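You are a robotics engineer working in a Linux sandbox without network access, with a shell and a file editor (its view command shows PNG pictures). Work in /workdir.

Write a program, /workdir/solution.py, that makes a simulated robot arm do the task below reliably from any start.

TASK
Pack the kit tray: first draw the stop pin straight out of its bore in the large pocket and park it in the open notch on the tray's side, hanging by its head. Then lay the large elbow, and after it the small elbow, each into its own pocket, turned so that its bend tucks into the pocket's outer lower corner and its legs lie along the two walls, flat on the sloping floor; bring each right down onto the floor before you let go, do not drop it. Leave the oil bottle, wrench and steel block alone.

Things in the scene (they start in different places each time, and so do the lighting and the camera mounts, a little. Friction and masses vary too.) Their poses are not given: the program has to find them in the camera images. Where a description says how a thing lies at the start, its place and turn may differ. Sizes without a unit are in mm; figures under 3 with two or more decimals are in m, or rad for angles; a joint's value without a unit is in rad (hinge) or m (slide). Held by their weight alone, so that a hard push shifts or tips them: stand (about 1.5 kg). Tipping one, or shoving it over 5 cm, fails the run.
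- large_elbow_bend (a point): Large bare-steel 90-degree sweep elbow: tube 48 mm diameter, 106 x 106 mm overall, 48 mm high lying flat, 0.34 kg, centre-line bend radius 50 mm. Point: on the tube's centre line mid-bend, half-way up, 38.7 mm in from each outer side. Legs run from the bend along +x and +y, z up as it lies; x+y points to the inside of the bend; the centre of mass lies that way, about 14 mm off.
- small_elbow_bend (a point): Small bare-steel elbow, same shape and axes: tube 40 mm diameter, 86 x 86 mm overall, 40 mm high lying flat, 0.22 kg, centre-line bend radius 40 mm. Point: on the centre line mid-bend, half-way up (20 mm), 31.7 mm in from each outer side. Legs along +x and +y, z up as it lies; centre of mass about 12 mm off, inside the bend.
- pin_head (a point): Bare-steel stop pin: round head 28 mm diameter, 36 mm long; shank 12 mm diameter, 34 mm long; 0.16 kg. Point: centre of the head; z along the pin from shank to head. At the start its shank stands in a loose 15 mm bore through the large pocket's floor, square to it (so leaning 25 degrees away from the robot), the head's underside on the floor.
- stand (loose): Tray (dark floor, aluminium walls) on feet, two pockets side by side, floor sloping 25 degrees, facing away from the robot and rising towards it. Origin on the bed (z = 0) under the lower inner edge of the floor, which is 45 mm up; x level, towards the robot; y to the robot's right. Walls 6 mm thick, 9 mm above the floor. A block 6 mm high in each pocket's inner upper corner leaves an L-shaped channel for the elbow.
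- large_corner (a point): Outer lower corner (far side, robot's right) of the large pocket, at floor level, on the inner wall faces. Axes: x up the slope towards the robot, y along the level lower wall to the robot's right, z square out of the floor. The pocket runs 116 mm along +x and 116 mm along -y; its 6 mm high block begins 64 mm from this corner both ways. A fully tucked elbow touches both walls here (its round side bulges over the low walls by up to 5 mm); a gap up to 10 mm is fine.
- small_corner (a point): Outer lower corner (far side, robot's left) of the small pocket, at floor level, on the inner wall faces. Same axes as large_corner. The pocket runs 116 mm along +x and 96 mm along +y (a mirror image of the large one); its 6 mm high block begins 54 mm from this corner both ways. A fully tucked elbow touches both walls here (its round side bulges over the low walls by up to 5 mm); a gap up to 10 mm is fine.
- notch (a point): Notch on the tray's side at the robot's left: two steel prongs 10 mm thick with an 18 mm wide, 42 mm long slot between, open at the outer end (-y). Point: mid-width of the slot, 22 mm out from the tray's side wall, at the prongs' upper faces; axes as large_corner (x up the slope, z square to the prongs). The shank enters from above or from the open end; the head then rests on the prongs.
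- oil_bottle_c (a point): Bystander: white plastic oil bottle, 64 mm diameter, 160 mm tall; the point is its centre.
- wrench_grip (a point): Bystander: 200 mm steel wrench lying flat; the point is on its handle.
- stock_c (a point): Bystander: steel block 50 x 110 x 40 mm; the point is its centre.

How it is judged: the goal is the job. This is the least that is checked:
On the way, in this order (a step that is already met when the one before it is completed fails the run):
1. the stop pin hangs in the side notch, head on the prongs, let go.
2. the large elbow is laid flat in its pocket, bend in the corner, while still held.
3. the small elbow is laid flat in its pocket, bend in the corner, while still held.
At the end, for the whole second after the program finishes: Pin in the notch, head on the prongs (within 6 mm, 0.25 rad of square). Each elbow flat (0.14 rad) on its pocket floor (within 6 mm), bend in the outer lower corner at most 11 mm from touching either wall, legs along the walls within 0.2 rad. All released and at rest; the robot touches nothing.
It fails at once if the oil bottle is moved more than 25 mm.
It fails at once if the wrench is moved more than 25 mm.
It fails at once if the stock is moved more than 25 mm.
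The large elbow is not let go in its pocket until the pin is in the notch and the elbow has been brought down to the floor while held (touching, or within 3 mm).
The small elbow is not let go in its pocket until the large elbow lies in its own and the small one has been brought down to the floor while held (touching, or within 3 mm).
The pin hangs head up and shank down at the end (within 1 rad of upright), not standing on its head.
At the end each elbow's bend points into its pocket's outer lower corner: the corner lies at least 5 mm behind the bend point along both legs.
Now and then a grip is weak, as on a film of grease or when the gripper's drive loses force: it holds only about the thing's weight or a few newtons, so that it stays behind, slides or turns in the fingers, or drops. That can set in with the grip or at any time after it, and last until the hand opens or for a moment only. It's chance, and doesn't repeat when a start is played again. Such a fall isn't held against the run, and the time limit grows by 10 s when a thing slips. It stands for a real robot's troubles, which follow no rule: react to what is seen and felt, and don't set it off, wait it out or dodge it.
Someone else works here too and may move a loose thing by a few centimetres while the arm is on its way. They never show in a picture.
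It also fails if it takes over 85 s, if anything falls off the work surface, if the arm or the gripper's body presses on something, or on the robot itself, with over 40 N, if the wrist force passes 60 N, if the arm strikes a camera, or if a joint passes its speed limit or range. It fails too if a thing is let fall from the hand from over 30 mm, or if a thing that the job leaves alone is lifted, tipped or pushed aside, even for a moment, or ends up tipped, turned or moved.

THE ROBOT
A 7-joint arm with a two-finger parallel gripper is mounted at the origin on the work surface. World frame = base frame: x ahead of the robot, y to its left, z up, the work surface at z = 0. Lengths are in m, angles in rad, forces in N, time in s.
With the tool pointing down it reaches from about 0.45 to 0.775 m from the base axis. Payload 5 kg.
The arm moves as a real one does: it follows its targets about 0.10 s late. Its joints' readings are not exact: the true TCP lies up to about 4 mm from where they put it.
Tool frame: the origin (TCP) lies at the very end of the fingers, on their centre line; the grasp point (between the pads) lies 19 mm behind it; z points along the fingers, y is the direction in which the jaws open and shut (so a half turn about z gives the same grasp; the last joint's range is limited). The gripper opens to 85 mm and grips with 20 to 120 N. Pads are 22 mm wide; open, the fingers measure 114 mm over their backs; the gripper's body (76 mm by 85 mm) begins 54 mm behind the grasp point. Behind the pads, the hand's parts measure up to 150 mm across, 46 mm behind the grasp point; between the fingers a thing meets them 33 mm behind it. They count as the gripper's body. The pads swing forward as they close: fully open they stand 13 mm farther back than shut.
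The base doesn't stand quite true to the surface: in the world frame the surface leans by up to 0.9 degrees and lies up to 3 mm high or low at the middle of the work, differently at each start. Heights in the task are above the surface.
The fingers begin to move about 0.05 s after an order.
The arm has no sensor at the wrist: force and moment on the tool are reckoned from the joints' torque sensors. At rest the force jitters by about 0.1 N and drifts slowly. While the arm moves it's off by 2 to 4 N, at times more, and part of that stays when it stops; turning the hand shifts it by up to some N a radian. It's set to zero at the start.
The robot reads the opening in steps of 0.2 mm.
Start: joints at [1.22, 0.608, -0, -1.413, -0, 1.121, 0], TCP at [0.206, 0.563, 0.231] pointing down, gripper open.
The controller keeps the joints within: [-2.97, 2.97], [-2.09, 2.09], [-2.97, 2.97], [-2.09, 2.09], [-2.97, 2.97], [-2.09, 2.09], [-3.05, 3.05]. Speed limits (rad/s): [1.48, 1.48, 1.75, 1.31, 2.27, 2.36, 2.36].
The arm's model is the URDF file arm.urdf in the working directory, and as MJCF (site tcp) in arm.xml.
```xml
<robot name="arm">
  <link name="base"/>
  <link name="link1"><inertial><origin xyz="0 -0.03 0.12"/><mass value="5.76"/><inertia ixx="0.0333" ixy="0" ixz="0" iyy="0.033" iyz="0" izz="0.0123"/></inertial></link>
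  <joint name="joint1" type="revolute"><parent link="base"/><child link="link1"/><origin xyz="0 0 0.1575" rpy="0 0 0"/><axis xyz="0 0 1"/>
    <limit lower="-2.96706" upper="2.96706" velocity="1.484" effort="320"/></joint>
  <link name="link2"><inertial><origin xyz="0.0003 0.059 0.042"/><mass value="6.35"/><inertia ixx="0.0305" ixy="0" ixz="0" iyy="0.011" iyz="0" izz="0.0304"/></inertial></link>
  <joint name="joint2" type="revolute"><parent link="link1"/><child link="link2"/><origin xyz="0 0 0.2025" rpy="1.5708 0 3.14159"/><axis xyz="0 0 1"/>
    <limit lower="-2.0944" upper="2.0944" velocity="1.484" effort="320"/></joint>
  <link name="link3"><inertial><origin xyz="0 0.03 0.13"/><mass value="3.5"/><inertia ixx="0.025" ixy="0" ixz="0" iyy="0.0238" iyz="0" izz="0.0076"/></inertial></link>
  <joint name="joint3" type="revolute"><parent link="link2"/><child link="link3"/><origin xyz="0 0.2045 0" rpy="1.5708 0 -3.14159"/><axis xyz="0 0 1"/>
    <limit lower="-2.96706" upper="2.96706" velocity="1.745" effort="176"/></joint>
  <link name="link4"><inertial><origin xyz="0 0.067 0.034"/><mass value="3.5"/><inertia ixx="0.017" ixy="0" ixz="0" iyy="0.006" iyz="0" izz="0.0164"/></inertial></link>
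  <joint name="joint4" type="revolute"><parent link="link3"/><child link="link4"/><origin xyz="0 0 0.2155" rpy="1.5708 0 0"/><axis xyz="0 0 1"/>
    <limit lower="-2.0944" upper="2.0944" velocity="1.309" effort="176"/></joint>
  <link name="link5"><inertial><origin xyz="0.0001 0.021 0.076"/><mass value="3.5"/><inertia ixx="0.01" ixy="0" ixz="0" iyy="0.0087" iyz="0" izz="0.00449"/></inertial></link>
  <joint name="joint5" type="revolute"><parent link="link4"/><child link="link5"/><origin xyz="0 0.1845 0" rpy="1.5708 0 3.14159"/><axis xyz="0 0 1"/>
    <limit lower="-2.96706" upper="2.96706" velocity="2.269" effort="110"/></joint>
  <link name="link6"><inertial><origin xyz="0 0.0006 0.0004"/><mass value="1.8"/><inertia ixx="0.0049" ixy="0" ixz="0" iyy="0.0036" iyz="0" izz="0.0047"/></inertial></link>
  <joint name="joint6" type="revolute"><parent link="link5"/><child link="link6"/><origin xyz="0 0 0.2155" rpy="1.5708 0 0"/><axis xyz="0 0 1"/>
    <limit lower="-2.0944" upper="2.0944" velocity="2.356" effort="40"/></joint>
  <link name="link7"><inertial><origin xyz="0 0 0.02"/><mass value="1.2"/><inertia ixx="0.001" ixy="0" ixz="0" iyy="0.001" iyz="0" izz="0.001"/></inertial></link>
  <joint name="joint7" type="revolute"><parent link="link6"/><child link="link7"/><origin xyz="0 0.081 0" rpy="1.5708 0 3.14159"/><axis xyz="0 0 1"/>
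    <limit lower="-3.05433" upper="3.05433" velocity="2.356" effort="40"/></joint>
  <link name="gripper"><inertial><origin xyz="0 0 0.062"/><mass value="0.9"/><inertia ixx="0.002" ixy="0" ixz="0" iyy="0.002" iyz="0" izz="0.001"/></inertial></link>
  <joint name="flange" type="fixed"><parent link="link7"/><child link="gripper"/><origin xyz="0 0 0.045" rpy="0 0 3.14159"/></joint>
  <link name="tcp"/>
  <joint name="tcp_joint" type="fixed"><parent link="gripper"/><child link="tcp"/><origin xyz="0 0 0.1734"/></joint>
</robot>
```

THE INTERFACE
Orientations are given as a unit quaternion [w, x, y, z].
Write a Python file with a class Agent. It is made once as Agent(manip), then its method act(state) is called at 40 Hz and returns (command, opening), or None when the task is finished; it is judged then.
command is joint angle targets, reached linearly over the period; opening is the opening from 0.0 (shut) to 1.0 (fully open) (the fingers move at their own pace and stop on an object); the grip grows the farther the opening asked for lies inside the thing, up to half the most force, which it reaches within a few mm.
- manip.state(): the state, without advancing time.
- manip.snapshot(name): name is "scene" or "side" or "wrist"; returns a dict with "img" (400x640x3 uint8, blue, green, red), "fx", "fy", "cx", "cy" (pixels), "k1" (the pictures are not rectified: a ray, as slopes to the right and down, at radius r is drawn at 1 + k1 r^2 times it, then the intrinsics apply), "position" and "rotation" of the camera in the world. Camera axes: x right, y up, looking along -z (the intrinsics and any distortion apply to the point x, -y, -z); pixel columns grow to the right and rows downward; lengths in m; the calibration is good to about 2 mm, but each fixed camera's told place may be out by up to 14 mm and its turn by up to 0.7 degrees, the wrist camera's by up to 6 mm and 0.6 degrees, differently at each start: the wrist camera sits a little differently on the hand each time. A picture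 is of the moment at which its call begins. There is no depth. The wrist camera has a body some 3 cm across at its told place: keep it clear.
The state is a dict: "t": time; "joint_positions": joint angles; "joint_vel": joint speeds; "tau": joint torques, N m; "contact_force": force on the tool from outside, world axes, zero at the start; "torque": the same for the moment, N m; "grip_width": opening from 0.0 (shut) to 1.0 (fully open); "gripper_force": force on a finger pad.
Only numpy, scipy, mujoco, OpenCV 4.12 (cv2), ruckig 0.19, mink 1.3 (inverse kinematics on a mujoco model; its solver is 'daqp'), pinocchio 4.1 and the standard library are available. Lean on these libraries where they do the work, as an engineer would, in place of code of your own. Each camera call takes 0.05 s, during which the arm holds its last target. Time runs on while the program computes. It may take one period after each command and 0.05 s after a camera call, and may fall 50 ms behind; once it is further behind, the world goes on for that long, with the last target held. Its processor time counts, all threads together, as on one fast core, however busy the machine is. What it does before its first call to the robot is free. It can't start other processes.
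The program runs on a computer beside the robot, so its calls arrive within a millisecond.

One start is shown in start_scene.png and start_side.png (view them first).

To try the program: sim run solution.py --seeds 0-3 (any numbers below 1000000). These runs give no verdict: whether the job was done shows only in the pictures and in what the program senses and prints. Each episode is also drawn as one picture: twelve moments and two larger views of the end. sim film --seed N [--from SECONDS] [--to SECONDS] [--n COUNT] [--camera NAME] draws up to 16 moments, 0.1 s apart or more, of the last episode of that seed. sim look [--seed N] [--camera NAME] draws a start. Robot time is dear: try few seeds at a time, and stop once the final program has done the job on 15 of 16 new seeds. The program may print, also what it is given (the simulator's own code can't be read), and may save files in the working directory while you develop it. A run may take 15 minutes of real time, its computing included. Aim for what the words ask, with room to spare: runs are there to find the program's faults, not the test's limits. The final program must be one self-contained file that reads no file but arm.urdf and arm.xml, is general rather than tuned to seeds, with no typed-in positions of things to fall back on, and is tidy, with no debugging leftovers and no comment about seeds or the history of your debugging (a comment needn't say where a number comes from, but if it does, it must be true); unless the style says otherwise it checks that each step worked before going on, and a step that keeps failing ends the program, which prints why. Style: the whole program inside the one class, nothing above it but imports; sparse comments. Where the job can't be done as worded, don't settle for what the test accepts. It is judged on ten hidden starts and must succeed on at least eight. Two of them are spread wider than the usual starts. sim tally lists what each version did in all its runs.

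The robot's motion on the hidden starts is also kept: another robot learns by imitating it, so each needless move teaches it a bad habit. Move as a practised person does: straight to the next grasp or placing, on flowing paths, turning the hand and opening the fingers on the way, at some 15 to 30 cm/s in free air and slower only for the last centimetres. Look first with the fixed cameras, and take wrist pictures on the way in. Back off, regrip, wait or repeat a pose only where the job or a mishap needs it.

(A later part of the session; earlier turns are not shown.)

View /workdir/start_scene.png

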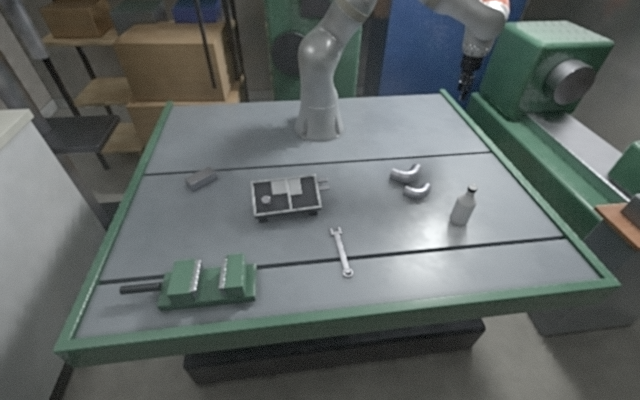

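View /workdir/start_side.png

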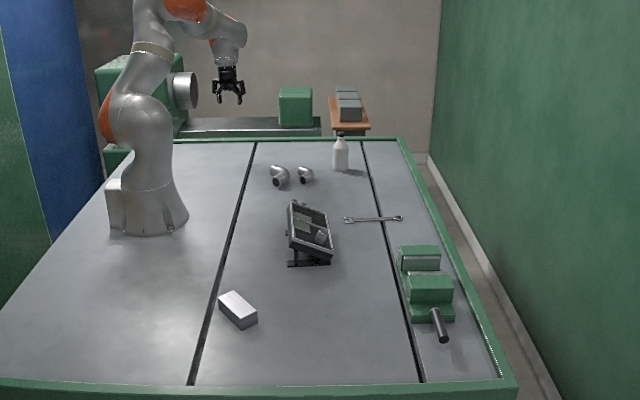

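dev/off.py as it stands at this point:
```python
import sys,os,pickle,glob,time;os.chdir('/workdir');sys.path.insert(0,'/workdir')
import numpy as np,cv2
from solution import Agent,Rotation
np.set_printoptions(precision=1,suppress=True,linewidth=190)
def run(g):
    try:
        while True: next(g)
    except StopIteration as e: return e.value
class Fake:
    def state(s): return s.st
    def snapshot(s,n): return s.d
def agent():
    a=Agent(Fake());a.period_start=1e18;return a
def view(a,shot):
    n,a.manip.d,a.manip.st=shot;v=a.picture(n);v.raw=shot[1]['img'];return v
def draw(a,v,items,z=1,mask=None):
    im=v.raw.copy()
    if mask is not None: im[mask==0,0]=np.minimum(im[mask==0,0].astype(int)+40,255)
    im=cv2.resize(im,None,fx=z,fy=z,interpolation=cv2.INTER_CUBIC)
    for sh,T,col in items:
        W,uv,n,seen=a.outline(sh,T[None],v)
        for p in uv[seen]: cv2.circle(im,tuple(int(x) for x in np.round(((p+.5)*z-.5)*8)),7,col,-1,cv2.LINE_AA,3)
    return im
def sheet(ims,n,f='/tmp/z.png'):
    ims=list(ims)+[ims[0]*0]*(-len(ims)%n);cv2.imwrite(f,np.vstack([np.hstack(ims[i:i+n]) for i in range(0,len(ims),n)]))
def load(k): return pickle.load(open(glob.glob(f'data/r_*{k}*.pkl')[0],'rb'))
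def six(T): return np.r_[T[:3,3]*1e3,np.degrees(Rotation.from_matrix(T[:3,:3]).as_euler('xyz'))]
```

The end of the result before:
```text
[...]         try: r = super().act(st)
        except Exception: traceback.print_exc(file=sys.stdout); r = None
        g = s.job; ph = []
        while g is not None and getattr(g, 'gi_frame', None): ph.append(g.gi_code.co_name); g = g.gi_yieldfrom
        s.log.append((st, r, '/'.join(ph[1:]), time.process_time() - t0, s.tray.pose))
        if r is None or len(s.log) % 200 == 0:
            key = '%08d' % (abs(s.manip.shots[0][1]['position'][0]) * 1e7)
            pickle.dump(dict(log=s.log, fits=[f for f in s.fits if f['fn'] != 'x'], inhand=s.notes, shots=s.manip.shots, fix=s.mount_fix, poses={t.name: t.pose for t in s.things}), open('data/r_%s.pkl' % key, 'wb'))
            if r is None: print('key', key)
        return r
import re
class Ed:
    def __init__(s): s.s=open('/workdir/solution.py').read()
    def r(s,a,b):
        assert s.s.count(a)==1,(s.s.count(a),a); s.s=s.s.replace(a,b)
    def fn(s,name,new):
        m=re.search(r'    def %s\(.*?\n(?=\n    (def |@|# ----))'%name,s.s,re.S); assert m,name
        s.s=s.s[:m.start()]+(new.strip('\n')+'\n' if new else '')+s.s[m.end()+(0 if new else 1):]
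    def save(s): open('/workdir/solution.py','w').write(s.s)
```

```bash
cd /workdir && sed -n 1000,1041p solution.py; cp solution.py dev/v_ctx2.py; export OPENBLAS_NUM_THREADS=1; cat > dev/idx.py <<'E'
from off import *
for f in sorted(glob.glob('data/r_*.pkl'),key=os.path.getmtime):
    d=pickle.load(open(f,'rb'))
    print(f[7:15],time.strftime('%H:%M',time.localtime(os.path.getmtime(f))),' '.join('%s%.1f'%(n[0],st['t']) for n,_,st in d['shots'][:16]))
E
python dev/idx.py
```

```text
                               width=2 * radius + hollow, holds=holds, depth=radius - 0.008,
                               standoff=2 * radius + 0.018, lift=0.045, berth=0.004, convincing=0.21)

    def make_pin(self):
        up = np.eye(3)[2]
        heights = np.r_[np.linspace(0.015, -0.015, 6), np.linspace(-0.023, -0.049, 6)]
        rings = [(0.018 * up, up, 0.0131, True), (-0.0172 * up, -up, 0.0138, True), (-0.0515 * up, -up, 0.0058, True)]  # the edges are chamfered
        shape = self.tube(np.outer(heights, up), np.tile(up, (12, 1)), np.repeat([0.014, 0.006], 6), rings, 0.0025)
        return self.make_thing("pin", shape, radius=0.014, seat=self.pose(self.NOTCH + 0.018 * up), width=0.028,
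                               holds=[(0, np.eye(4))], depth=0.006, standoff=0.05, lift=0.054, berth=0.002, convincing=0.28)

    def make_bottle(self):
        up = np.eye(3)[2]
        heights = np.r_[np.linspace(0.01, 0.105, 12), 0.145, 0.155]
        radii = np.repeat([0.032, 0.014], [12, 2])
        rings = [(0 * up, -up, 0.032, True), (0.16 * up, up, 0.014, True)]
        return self.make_thing("bottle", self.tube(np.outer(heights, up), np.tile(up, (14, 1)), radii, rings, 0.009), berth=0.02)

    # ---- geometry ----

    @staticmethod
    def pose(position=(0, 0, 0), turn=(0, 0, 0)):
        matrix = np.eye(4)
        matrix[:3, :3], matrix[:3, 3] = cv2.Rodrigues(np.array(turn, float))[0], position
        return matrix

    def turned(self, pose, turn):
        """The pose turned about its own origin by a rotation vector in world axes."""
        result = self.pose(turn=turn) @ pose
        result[:3, 3] = pose[:3, 3]
        return result

    @staticmethod
    def carry(pose, points):
        return points @ np.swapaxes(pose[..., :3, :3], -1, -2) + pose[..., None, :3, 3]

    def carry_spheres(self, pose, spheres):
        return np.c_[self.carry(pose, spheres[:, :3]), spheres[:, 3]]

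    @staticmethod
    def unit(vectors):
        return vectors / (np.linalg.norm(vectors, axis=-1, keepdims=True) + 1e-12)
13711524 06:57 s0.0 w0.1 w1.5 w2.1 w2.8 w3.4 w4.1 w4.5 w5.8 w6.4 w6.9 w9.3 w10.0 w10.4 w11.8 w13.3
13647507 06:57 s0.0 w0.1 w1.5 w2.1 w2.7 w3.2 w4.0 w4.5 w5.7 w6.3 w6.8 w7.3 w9.5 w10.0 w10.7 w11.1
13541840 06:57 s0.0 w0.1 w1.4 w2.1 w2.8 w3.3 w4.1 w4.5 w5.8 w6.4 w6.9 w8.7 w10.3 w10.8 w12.1 w14.7
13587115 06:57 s0.0 w0.1 w1.5 w2.2 w2.8 w3.4 w4.0 w4.4 w5.7 w6.3 w6.8 w8.5 w10.2 w10.6 w12.0 w14.4
13610574 06:57 s0.0 w0.1 w1.4 w2.0 w2.7 w3.2 w3.9 w4.3 w5.5 w6.2 w6.7 w8.3 w10.1 w10.6 w11.9 w14.6
13346041 06:58 s0.0 w0.1 w1.4 w2.0 w2.7 w3.2 w4.0 w4.4 w5.7 w6.3 w6.8 w8.6 w9.6 w10.0 w11.3 w13.2
13628291 06:58 s0.0 w0.1 w1.4 w2.0 w2.6 w3.1 w3.8 w4.2 w5.5 w6.1 w6.6 w8.4 w9.8 w10.2 w10.3 w10.4
13905246 06:58 s0.0 w0.1 w1.4 w2.0 w2.5 w3.0 w3.6 w4.0 w5.3 w5.9 w6.4 w8.3 w8.9 w9.4 w9.7 w11.0
13600314 07:07 s0.0 w0.1 w1.5 w2.1 w2.8 w3.4 w4.2 w4.6 w5.9 w6.5 w7.6 w9.1 w10.4 w10.9 w13.1 w14.6
13593922 07:07 s0.0 w0.1 w1.4 w2.0 w2.6 w3.0 w3.5 w3.9 w5.2 w5.9 w7.2 w8.7 w10.3 w10.7 w10.9 w12.2
13448658 07:08 s0.0 w0.1 w1.5 w2.2 w2.9 w3.4 w4.0 w4.5 w5.7 w6.3 w7.5 w9.0 w10.2 w10.8 w11.0 w11.1
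13366479 07:08 s0.0 w0.1 w1.5 w2.2 w2.9 w3.5 w4.2 w4.6 w5.9 w6.7 w7.2 w7.7 w8.9 w9.6 w10.1 w11.8
13589302 07:11 s0.0 w0.1 w1.4 w2.0 w2.6 w3.1 w3.6 w4.0 w5.4 w6.1 w6.8 w7.1 w8.4 w9.0 w9.5 w11.4
13768997 07:11 s0.0 w0.1 w1.4 w2.0 w2.5 w3.0 w3.4 w3.8 w5.2 w5.9 w7.0 w8.4 w9.0 w9.2 w9.3 w9.8
13453863 07:11 s0.0 w0.1 w1.4 w2.1 w2.7 w3.2 w3.9 w4.2 w5.6 w6.3 w6.7 w8.4 s8.9 w9.9 w11.0 w11.5
13760848 07:11 s0.0 w0.1 w1.4 w2.1 w2.8 w3.4 w4.1 w4.5 w5.9 w6.5 w7.7 s8.1 w9.1 w10.2 w10.7 w11.9
13507901 07:12 s0.0 w0.1 w1.4 w2.0 w2.5 w3.0 w3.7 w4.1 w5.4 w6.2 w6.7 w8.5 w9.2 w9.8 w11.1 w13.5
13624414 07:12 s0.0 w0.1 w1.4 w2.0 w2.6 w3.1 w3.8 w4.2 w5.5 w6.3 w6.7 w8.5 w9.0 w9.5 w10.8 w11.7
13682285 07:12 s0.0 w0.1 w1.3 w1.9 w2.5 w3.0 w3.7 w4.1 w5.4 w6.2 w6.6 w7.0 w9.2 w9.5 w10.2 w11.5
13510136 07:13 s0.0 w0.1 w1.4 w2.1 w2.7 w3.2 w3.8 w4.2 w5.6 w6.3 w6.8 w8.9 w9.5 w10.1 w10.3 w11.7
13541596 07:15 s0.0 w0.1 w1.4 w2.1 w2.7 w3.1 w3.7 w4.1 w5.5 w6.2 w6.7 w8.5 w9.0 w9.5 w11.1 w11.7
13585916 07:15 s0.0 w0.1 w1.4 w2.0 w2.7 w3.2 w3.9 w4.4 w5.8 w6.5 w7.0 w8.8 w10.0 w10.5 w11.8 w13.8
13455884 07:15 s0.0 w0.1 w1.5 w2.2 w2.9 w3.4 w4.1 w4.5 w5.9 w6.5 w7.0 w8.9 w10.2 w10.7 w12.0 w14.2
13616142 07:15 s0.0 w0.1 w1.5 w2.2 w3.0 w3.5 w4.2 w4.6 w6.0 w6.6 w7.0 w10.0 w11.3 w11.7 w13.1 w14.9
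13622930 07:16 s0.0 w0.1 w1.5 w2.2 w2.8 w3.4 w4.2 w4.5 w5.8 w6.5 w6.9 w8.8 w10.2 w10.6 w11.9 w14.2
13608371 07:16 s0.0 w0.1 w1.4 w1.9 w2.5 w3.0 w3.6 w4.1 w5.4 w6.1 w6.6 w8.7 w9.0 w9.5 w10.9 w12.4
```

```bash
cd /workdir && export OPENBLAS_NUM_THREADS=1; cat > dev/allv.py <<'E'
from off import *
d=load(sys.argv[1]);a,b=int(sys.argv[2]),int(sys.argv[3])
ims=[]
for i in [0]+list(range(a,b)):
    im=cv2.resize(d['shots'][i][1]['img'],None,fx=.75,fy=.75,interpolation=cv2.INTER_AREA);cv2.putText(im,str(i),(5,20),0,.7,(0,0,255),2);ims.append(im)
sheet(ims,4)
E
python dev/allv.py 13541596 2 17
```

View /tmp/z.png

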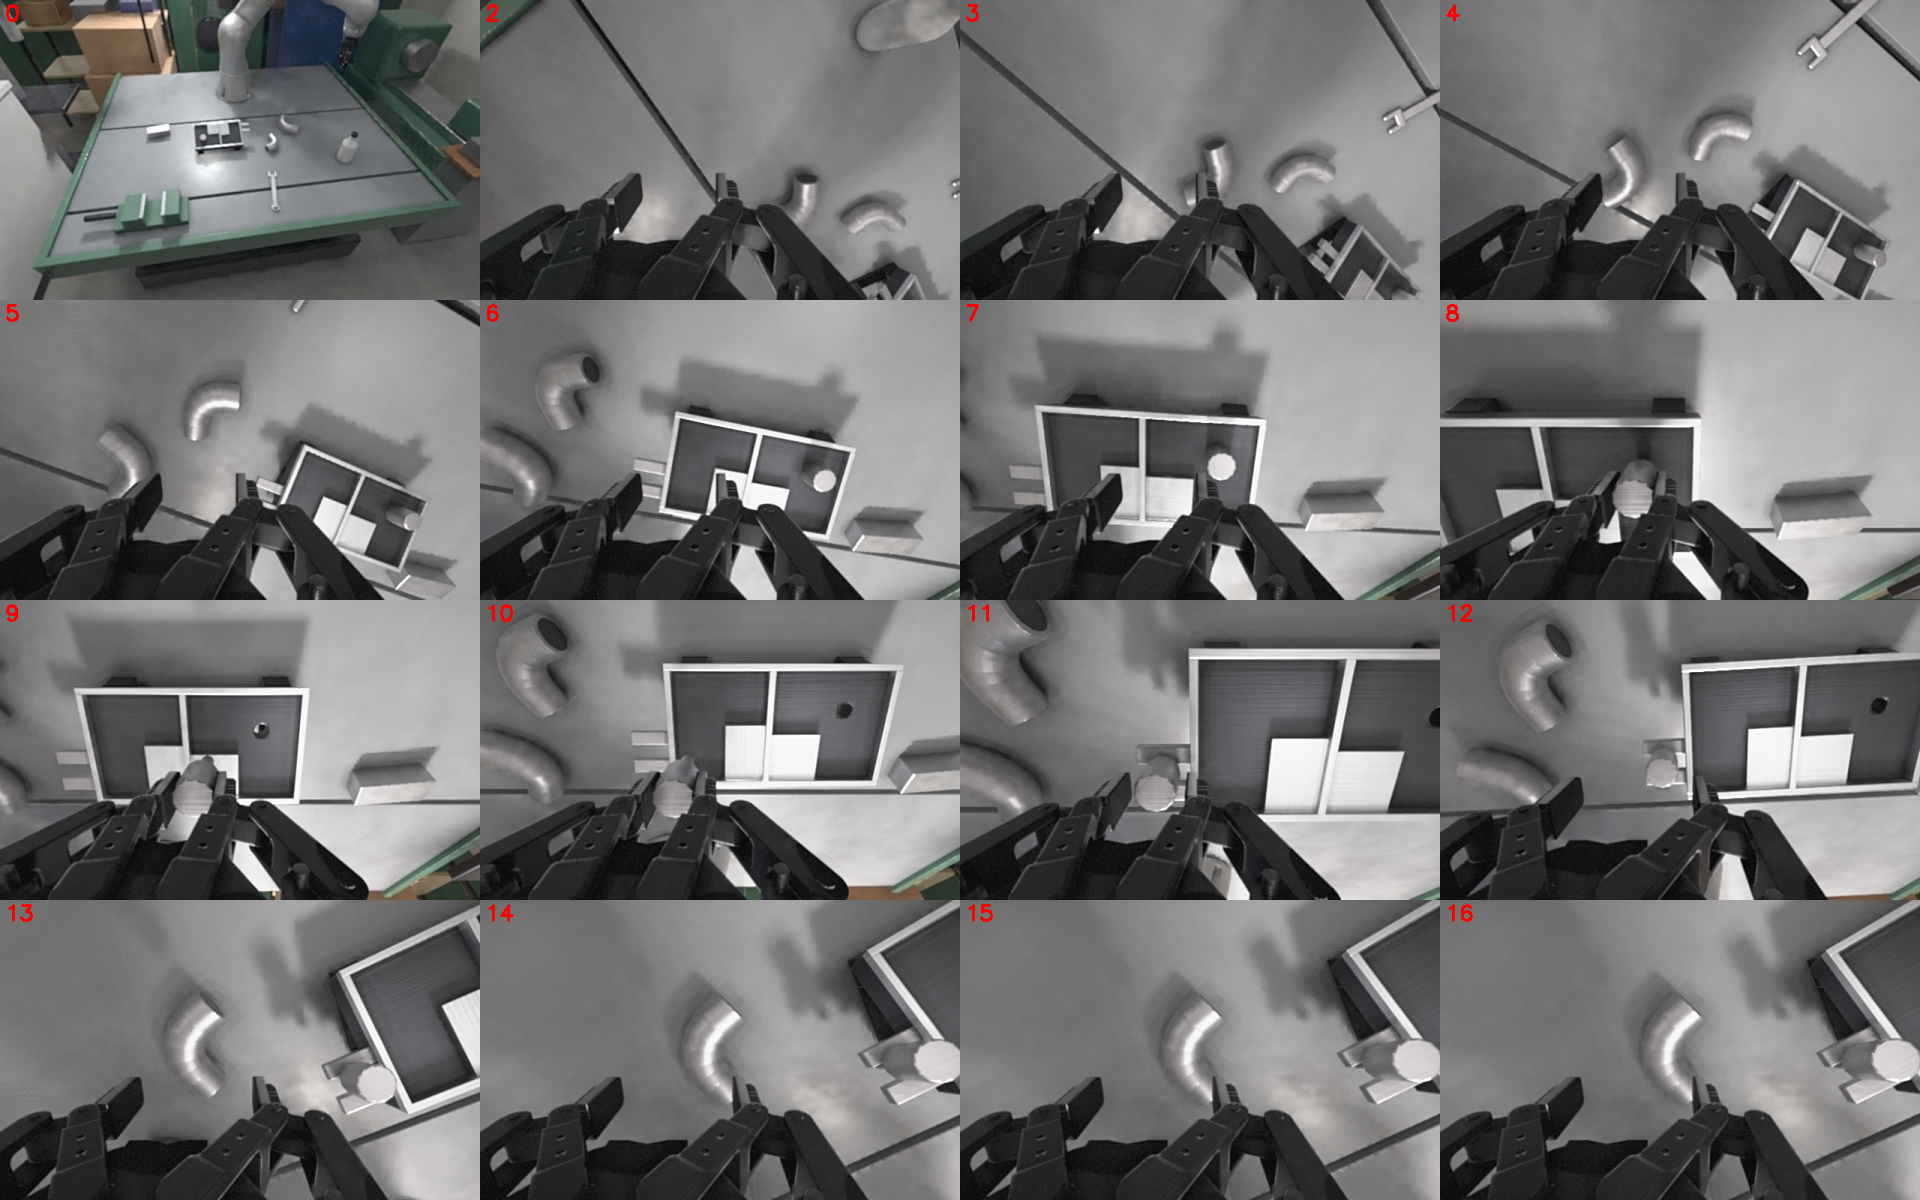

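```bash
cd /workdir && export OPENBLAS_NUM_THREADS=1; nproc; cat > dev/ident.py <<'E'
from off import *
from multiprocessing import Pool
def one(f):
    d=pickle.load(open(f,'rb'));a=agent();a.mount_fix=d['fix']
    a.state=d['shots'][0][2]
    a.first_scene=view(a,d['shots'][0]);run(a.find_tray(a.first_scene));run(a.find_bottle(a.first_scene));a.find_pin_in_pocket(a.first_scene)
    views=[view(a,s) for s in d['shots'][2:7]]
    rec=[]
    ow=a.weigh_spot
    def ws(e,spot,vs):
        out=[]
        for v in vs:
            fits=run(a.scan(e.shape,v,[a.pose(spot[:3,3]*(1,1,0))],a.resting_poses(e),0.048,0.004,keep=4))
            if fits:
                T,q=run(a.best_fit(e.shape,fits[0][1],fits[1:],v,(0.01,0.01,0.003,0.005,0.005,0.2)))
                W,px,n,vis=a.outline(e.shape,T[None],v);p=px[vis].astype(np.float32)
                sh=cv2.remap(v.mask,p[None],None,cv2.INTER_NEAREST).mean()
                out.append((q,a.roundness(e.shape,T,v),sh,T,fits[0][0]))
            else: out.append(None)
        rec.append((e.name,spot,out))
        return (0.1,spot);yield
    a.weigh_spot=ws;run(a.find_elbows(views))
    return f[7:15],rec,[(x['name'],x['T'],x['q'],x['t']) for x in d['fits'] if x.get('by')=='fit_near' and 'elbow' in x['name']]
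if __name__=='__main__':
    R=Pool(4).map(one,sorted(glob.glob('data/r_*.pkl'),key=os.path.getmtime))
    pickle.dump(R,open('/tmp/ident.pkl','wb'))
E
cd dev; time python ident.py; cat > ident2.py <<'E'
from off import *
R=pickle.load(open('/tmp/ident.pkl','rb'))
for k,rec,fits in R:
    tr={n:next((T for m,T,q,t in fits if m==n),None) for n in('large elbow','small elbow')}
    print(k)
    for n,T in tr.items():
        if T is None: print('  none',n);continue
        for e in tr:
            c=[r for r in rec if r[0]==e];r=min(c,key=lambda r:np.linalg.norm(r[1][:2,3]-T[:2,3]))
            print('  ',n[0],(T[:2,3]*1e3).round(),'as',e[0],' | '.join('%2.0f r%3.0f v%3.0f d%2.0f'%(o[0]*100,o[1]*100,o[2]*100,min(99,1e3*np.linalg.norm(o[3][:2,3]-T[:2,3]))) if o else ' '*16 for o in r[2]))
E
python ident2.py
```

```text
4
13711524
   l [580.  89.] as l 44 r 64 v100 d 3 | 45 r100 v100 d 2 | 41 r100 v100 d 1 | 49 r100 v100 d 1 | 57 r 71 v 65 d 1
   l [580.  89.] as s 36 r  8 v 85 d40 | 25 r 90 v100 d15 | 25 r 93 v100 d18 | 27 r100 v100 d18 | 26 r 85 v 76 d13
   s [541. 266.] as l 21 r 42 v100 d27 | 25 r100 v100 d12 | 28 r100 v100 d14 | 24 r 89 v100 d14 |                 
   s [541. 266.] as s 44 r100 v100 d 2 | 41 r100 v100 d 1 | 38 r100 v100 d 1 | 53 r 97 v100 d 1 |                 
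13647507
   l [671.  71.] as l 41 r 66 v 92 d 6 | 35 r100 v100 d 9 | 31 r 85 v100 d18 | 28 r100 v100 d 0 | 39 r 60 v 64 d 5
   l [671.  71.] as s 34 r  1 v 61 d45 | 26 r 61 v100 d15 | 36 r100 v100 d20 | 24 r100 v100 d18 | 27 r 35 v 61 d14
   s [471. 350.] as l 26 r 97 v100 d11 | 25 r100 v100 d12 | 27 r 84 v100 d21 | 25 r 83 v 84 d14 |                 
   s [471. 350.] as s 39 r100 v100 d 3 | 40 r100 v100 d 1 | 52 r100 v100 d 1 | 47 r 76 v 89 d 2 |                 
13541840
   l [504. 379.] as l 53 r100 v100 d24 | 26 r100 v100 d 3 | 38 r100 v 94 d 1 | 47 r 26 v 31 d 3 |                 
   l [504. 379.] as s 25 r 95 v100 d18 | 24 r 83 v100 d16 | 22 r 89 v100 d12 | 29 r 34 v 37 d15 |                 
   s [645. 108.] as l 30 r 82 v 76 d19 | 25 r100 v100 d19 | 24 r 92 v100 d11 | 24 r 69 v 69 d22 | 23 r  5 v 57 d22
   s [645. 108.] as s 30 r100 v 91 d18 | 40 r100 v100 d 5 | 27 r100 v100 d 6 | 29 r100 v 89 d 2 | 39 r  0 v 59 d19
13587115
   l [453. 401.] as l 44 r100 v100 d 5 | 51 r100 v100 d 2 | 60 r100 v100 d 2 | 41 r 14 v 24 d31 |                 
   l [453. 401.] as s 26 r 67 v100 d37 | 28 r 49 v100 d44 | 25 r100 v100 d20 | 37 r 17 v 26 d14 |                 
   s [513. 139.] as l 40 r 91 v 69 d27 | 34 r 95 v 77 d20 | 32 r100 v 96 d16 | 25 r  4 v100 d55 | 23 r 11 v 64 d18
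   s [513. 139.] as s 50 r100 v 95 d 7 | 44 r100 v100 d 5 | 51 r100 v100 d 2 | 49 r100 v100 d 1 | 40 r 87 v100 d 1
13610574
   l [411. 449.] as l 27 r100 v100 d 4 | 35 r100 v100 d 4 | 35 r100 v100 d 3 | 38 r 11 v 28 d 1 |                 
   l [411. 449.] as s 27 r100 v100 d12 | 25 r100 v100 d24 | 23 r 90 v100 d20 | 41 r 18 v 34 d13 |                 
   s [542. 304.] as l 27 r100 v100 d25 | 24 r100 v100 d22 | 27 r100 v100 d21 | 20 r 10 v 91 d17 |                 
   s [542. 304.] as s 50 r100 v100 d37 | 42 r100 v100 d35 | 38 r100 v100 d34 | 41 r 93 v100 d34 |                 
13346041
   l [691. 196.] as l 50 r 52 v 82 d 5 | 46 r 97 v100 d 4 | 41 r 69 v 63 d 2 |                  |                 
   l [691. 196.] as s 32 r 50 v 86 d23 | 29 r 81 v100 d20 | 31 r 57 v 71 d10 |                  |                 
   s [410. 426.] as l 30 r100 v100 d 5 | 20 r100 v100 d 9 | 24 r 54 v100 d34 |                  |                 
   s [410. 426.] as s 26 r100 v100 d10 | 29 r100 v100 d 7 | 35 r 84 v100 d 7 |                  |                 
13628291
   l [467. 336.] as l 45 r100 v100 d 8 | 27 r 98 v100 d 8 | 31 r100 v100 d 5 | 44 r100 v100 d 6 |                 
   l [467. 336.] as s 24 r  0 v100 d43 | 25 r 83 v100 d11 | 22 r100 v100 d19 | 22 r100 v100 d14 |                 
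   s [657. 205.] as l 36 r 91 v 76 d 6 | 27 r100 v100 d10 | 25 r 92 v100 d12 | 34 r 29 v 32 d44 | 25 r 23 v 40 d22
   s [657. 205.] as s 39 r100 v 82 d11 | 25 r100 v100 d11 | 32 r100 v100 d 6 | 32 r 12 v 58 d27 | 27 r 61 v 93 d 8
13905246
   l [394. 176.] as l 37 r 33 v 47 d 6 | 39 r 43 v 71 d 4 | 29 r100 v100 d 2 | 32 r 89 v 84 d 1 | 29 r 85 v100 d 7
   l [394. 176.] as s 31 r 28 v 50 d 7 | 30 r 36 v 72 d 9 | 27 r 59 v100 d17 | 31 r 63 v 86 d14 | 25 r 87 v100 d16
   s [462. 306.] as l 28 r100 v100 d10 | 21 r 96 v100 d19 | 23 r100 v100 d10 | 26 r 81 v100 d23 | 34 r  1 v 39 d12
   s [462. 306.] as s 43 r100 v100 d 6 | 28 r100 v100 d 4 | 30 r100 v100 d 5 | 37 r100 v100 d 2 | 35 r  0 v 60 d14
13600314
   l [667. 252.] as l 49 r 79 v100 d 3 | 52 r100 v 89 d 2 |                  |                  |                 
   l [667. 252.] as s 21 r 57 v100 d16 | 23 r 83 v100 d16 |                  |                  |                 
   s [401. 322.] as l 28 r 95 v 77 d20 | 33 r 88 v100 d15 | 22 r 89 v100 d14 | 24 r 19 v 76 d25 |                 
   s [401. 322.] as s 36 r100 v 98 d 4 | 38 r100 v100 d 2 | 37 r100 v100 d 2 | 37 r 77 v100 d 4 |                 
13593922
   l [480. 268.] as l 52 r 98 v100 d19 | 58 r100 v100 d21 | 51 r100 v100 d22 | 48 r100 v100 d25 | 31 r 23 v 20 d25
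   l [480. 268.] as s 26 r  0 v100 d21 | 26 r 91 v100 d28 | 29 r 83 v100 d34 | 25 r 85 v100 d35 | 26 r 42 v 33 d20
   s [492. 168.] as l 34 r100 v 80 d18 | 28 r 85 v 75 d21 | 26 r 75 v 90 d15 | 21 r 87 v100 d21 | 18 r  0 v100 d65
   s [492. 168.] as s 47 r100 v 88 d 6 | 36 r100 v100 d 4 | 40 r100 v 92 d 2 | 52 r100 v100 d 2 | 38 r 91 v100 d 2
13448658
   l [678. 209.] as l 34 r  4 v 79 d28 | 23 r 54 v100 d13 |                  |                  |                 
   l [678. 209.] as s 28 r  1 v 85 d26 | 24 r 95 v100 d19 |                  |                  |                 
   s [488. 292.] as l 27 r100 v100 d13 | 21 r 81 v100 d16 | 22 r100 v100 d15 | 23 r  0 v 89 d35 |                 
   s [488. 292.] as s 34 r100 v100 d 8 | 40 r100 v100 d 5 | 58 r100 v100 d 3 | 51 r 82 v100 d 2 |                 
13366479
   l [510. 102.] as l 33 r 81 v100 d 7 | 24 r 94 v100 d10 | 39 r100 v100 d 7 | 37 r100 v100 d10 | 46 r 85 v 69 d11
   l [510. 102.] as s 23 r 50 v100 d13 | 26 r 81 v100 d13 | 23 r 99 v100 d14 | 24 r100 v100 d25 | 30 r100 v 83 d19
   s [403. 416.] as l 24 r100 v100 d16 | 20 r 33 v100 d69 | 20 r 86 v100 d15 | 36 r  6 v 22 d18 |                 
   s [403. 416.] as s 25 r100 v100 d 3 | 41 r100 v100 d 4 | 36 r 82 v100 d 6 | 37 r 30 v 57 d15 |                 
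13589302
   l [653. 206.] as l 51 r 54 v 89 d 7 | 49 r100 v100 d 5 | 43 r100 v 83 d 2 |                  |                 
   l [653. 206.] as s 27 r 37 v 99 d17 | 28 r 70 v100 d16 | 26 r 90 v100 d12 |                  |                 
   s [410. 265.] as l 26 r 73 v 62 d38 | 25 r 81 v 83 d13 | 23 r 99 v100 d15 | 21 r100 v100 d 8 | 34 r 25 v 68 d21
   s [410. 265.] as s 49 r100 v 81 d 9 | 52 r100 v 78 d 5 | 60 r100 v100 d 5 | 57 r100 v100 d 2 | 45 r 49 v 83 d 3
13768997
   l [626. 217.] as l 39 r 82 v100 d27 | 32 r100 v100 d25 | 31 r100 v100 d 5 | 27 r 65 v 67 d 8 |                 
   l [626. 217.] as s 23 r 79 v100 d17 | 30 r 82 v100 d38 | 25 r100 v100 d21 | 25 r 29 v 69 d19 |                 
   s [542. 454.] as l 23 r100 v100 d16 | 35 r 61 v 76 d22 | 29 r 21 v 48 d35 | 33 r 44 v 74 d 7 |                 
   s [542. 454.] as s 35 r100 v100 d11 | 42 r100 v 88 d 2 | 48 r 49 v 77 d 2 | 43 r 20 v 58 d 1 |                 
13453863
   l [566. 197.] as l 30 r 83 v100 d10 | 27 r100 v100 d10 | 34 r100 v100 d 5 | 32 r100 v100 d 6 | 25 r 26 v 45 d 8
   l [566. 197.] as s 24 r 39 v100 d14 | 21 r100 v100 d16 | 27 r100 v100 d21 | 27 r100 v100 d24 | 30 r 32 v 55 d17
   s [408. 292.] as l 28 r100 v 79 d13 | 24 r100 v100 d10 | 25 r 46 v 90 d24 | 16 r 94 v100 d22 | 45 r 14 v 41 d17
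   s [408. 292.] as s 26 r100 v100 d 5 | 31 r100 v100 d 4 | 34 r100 v 94 d 4 | 38 r 67 v100 d 5 | 49 r 19 v 47 d 9
13760848
   l [652. 168.] as l 42 r 77 v100 d27 | 38 r100 v100 d30 | 31 r100 v 94 d31 | 34 r 52 v 71 d31 |                 
   l [652. 168.] as s 27 r 38 v100 d33 | 28 r 87 v100 d37 | 32 r100 v100 d28 | 37 r 27 v 45 d32 |                 
   s [458. 231.] as l 30 r  5 v 43 d72 | 25 r100 v100 d12 | 28 r100 v100 d11 | 21 r  0 v100 d57 | 33 r  0 v 32 d17
   s [458. 231.] as s 43 r 99 v100 d 9 | 54 r100 v100 d 3 | 68 r100 v100 d 3 | 46 r 93 v100 d 6 | 37 r  2 v 37 d 5
13507901
   l [504. 211.] as l 38 r 84 v100 d23 | 49 r100 v100 d23 | 23 r100 v100 d 2 | 27 r100 v100 d 2 | 52 r 63 v 65 d 5
   l [504. 211.] as s 26 r 88 v100 d24 | 27 r 97 v100 d11 | 30 r100 v100 d15 | 26 r 92 v100 d15 | 26 r 22 v 51 d44
  none small elbow
13624414
   l [619.  91.] as l 42 r 70 v100 d 9 | 50 r 87 v100 d 6 | 43 r100 v100 d 3 | 53 r100 v100 d 1 | 61 r100 v 75 d 1
   l [619.  91.] as s 27 r 46 v100 d 8 | 25 r 53 v100 d16 | 35 r100 v100 d18 | 23 r100 v100 d17 | 30 r100 v100 d12
   s [458. 382.] as l 31 r 75 v100 d13 | 31 r100 v100 d14 | 21 r100 v100 d13 | 38 r 63 v 70 d13 |                 
   s [458. 382.] as s 41 r100 v100 d 3 | 33 r100 v100 d 1 | 49 r100 v100 d 2 | 45 r 69 v 75 d 3 |                 
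13682285
   l [568. 100.] as l 36 r 64 v100 d10 | 40 r 85 v100 d 7 | 23 r100 v100 d 6 | 21 r 94 v100 d14 | 36 r100 v100 d 5
   l [568. 100.] as s 26 r 64 v100 d23 | 27 r 38 v100 d41 | 18 r 91 v100 d10 | 22 r100 v100 d23 | 19 r 89 v100 d27
   s [488. 470.] as l 29 r100 v100 d45 | 25 r100 v100 d41 | 20 r100 v100 d38 | 19 r 52 v100 d74 |                 
   s [488. 470.] as s 26 r100 v100 d62 | 24 r100 v100 d56 | 31 r100 v100 d54 | 30 r 70 v100 d55 |                 
13510136
   l [680.  99.] as l 40 r 57 v100 d47 | 43 r 87 v100 d43 | 23 r100 v100 d40 | 33 r100 v 87 d38 |                 
   l [680.  99.] as s 33 r  3 v 74 d12 | 23 r 63 v100 d28 | 24 r100 v100 d54 | 25 r 76 v 82 d22 |                 
   s [385. 221.] as l 27 r 53 v 73 d57 | 31 r 47 v 80 d 9 | 25 r 60 v 93 d24 | 34 r 87 v 71 d18 | 25 r 76 v 75 d18
   s [385. 221.] as s 41 r 42 v 75 d 4 | 42 r 82 v 83 d 3 | 38 r100 v100 d 4 | 48 r100 v 82 d 2 | 41 r100 v 94 d 4
13541596
   l [542. 142.] as l 40 r100 v100 d 2 | 34 r100 v100 d 4 | 24 r100 v100 d 1 | 28 r100 v100 d 2 | 19 r 63 v100 d15
   l [542. 142.] as s 36 r100 v100 d13 | 28 r100 v100 d 9 | 33 r100 v100 d15 | 33 r100 v100 d14 | 41 r 68 v100 d15
  none small elbow
13585916
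   l [386. 226.] as l 43 r 37 v 54 d 3 | 38 r 58 v 71 d 9 | 47 r100 v 87 d 1 | 58 r 77 v 69 d 2 | 24 r 52 v 40 d38
   l [386. 226.] as s 31 r 29 v 67 d12 | 29 r 74 v 73 d12 | 35 r 89 v 74 d18 | 25 r 80 v100 d19 | 37 r 62 v 53 d46
   s [538. 241.] as l 32 r100 v100 d14 | 35 r100 v100 d13 | 24 r100 v100 d15 | 23 r 89 v100 d16 | 37 r  5 v 28 d20
   s [538. 241.] as s 26 r100 v100 d 7 | 39 r100 v100 d 2 | 40 r100 v100 d 1 | 46 r100 v100 d 2 | 46 r  6 v 30 d22
13455884
   l [708. 235.] as l 48 r 94 v 95 d33 | 51 r100 v100 d31 | 43 r 38 v 49 d29 |                  |                 
   l [708. 235.] as s 27 r  0 v100 d59 | 27 r100 v100 d32 | 39 r 40 v 56 d36 |                  |                 
   s [521. 310.] as l 24 r 78 v100 d17 | 28 r100 v100 d14 | 26 r100 v100 d12 | 20 r 93 v 91 d11 |                 
   s [521. 310.] as s 46 r100 v100 d 6 | 31 r100 v100 d 2 | 45 r100 v100 d 2 | 46 r 73 v100 d 1 |                 
13616142
   l [662. 146.] as l 44 r 67 v 95 d 4 | 38 r 98 v100 d 2 | 26 r 88 v 74 d 2 |                  |                 
   l [662. 146.] as s 28 r 47 v100 d15 | 23 r 71 v100 d15 | 29 r  0 v 88 d41 |                  |                 
   s [502. 210.] as l 32 r 91 v 82 d22 | 26 r 97 v 91 d18 | 27 r100 v100 d14 | 22 r 40 v100 d21 |                 
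   s [502. 210.] as s 44 r 93 v100 d 3 | 43 r100 v100 d 6 | 39 r100 v100 d 1 | 40 r 82 v100 d 2 |                 
13622930
   l [388. 243.] as l 38 r 73 v 45 d25 | 58 r 96 v 79 d 3 | 58 r100 v 93 d 3 | 53 r100 v100 d 4 | 43 r  4 v 62 d 7
   l [388. 243.] as s 29 r 14 v 21 d59 | 26 r100 v 91 d27 | 25 r 29 v 45 d62 | 29 r 24 v 79 d70 | 41 r  8 v 40 d 5
   s [522. 107.] as l 30 r100 v100 d14 | 29 r100 v100 d17 | 20 r 83 v100 d17 | 24 r100 v100 d19 | 23 r  0 v 52 d29
   s [522. 107.] as s 52 r100 v100 d 9 | 59 r100 v100 d 3 | 46 r100 v100 d 2 | 54 r100 v100 d 1 | 46 r 56 v100 d 2
13608371
   l [533.  53.] as l 38 r 84 v 97 d10 | 40 r100 v100 d 7 | 38 r100 v100 d 4 | 41 r100 v100 d 4 | 35 r 17 v 57 d30
   l [533.  53.] as s 37 r  0 v 78 d34 | 32 r 11 v100 d31 | 26 r 90 v100 d17 | 25 r 99 v100 d12 | 25 r 12 v 71 d21
   s [435. 350.] as l 22 r100 v100 d 4 | 26 r100 v100 d12 | 20 r100 v100 d12 | 19 r 63 v 85 d96 |                 
   s [435. 350.] as s 31 r100 v100 d15 | 31 r100 v100 d12 | 41 r100 v100 d 3 | 33 r 91 v100 d 7 |                 

real	0m24.621s
user	1m18.894s
sys	0m1.349s
```

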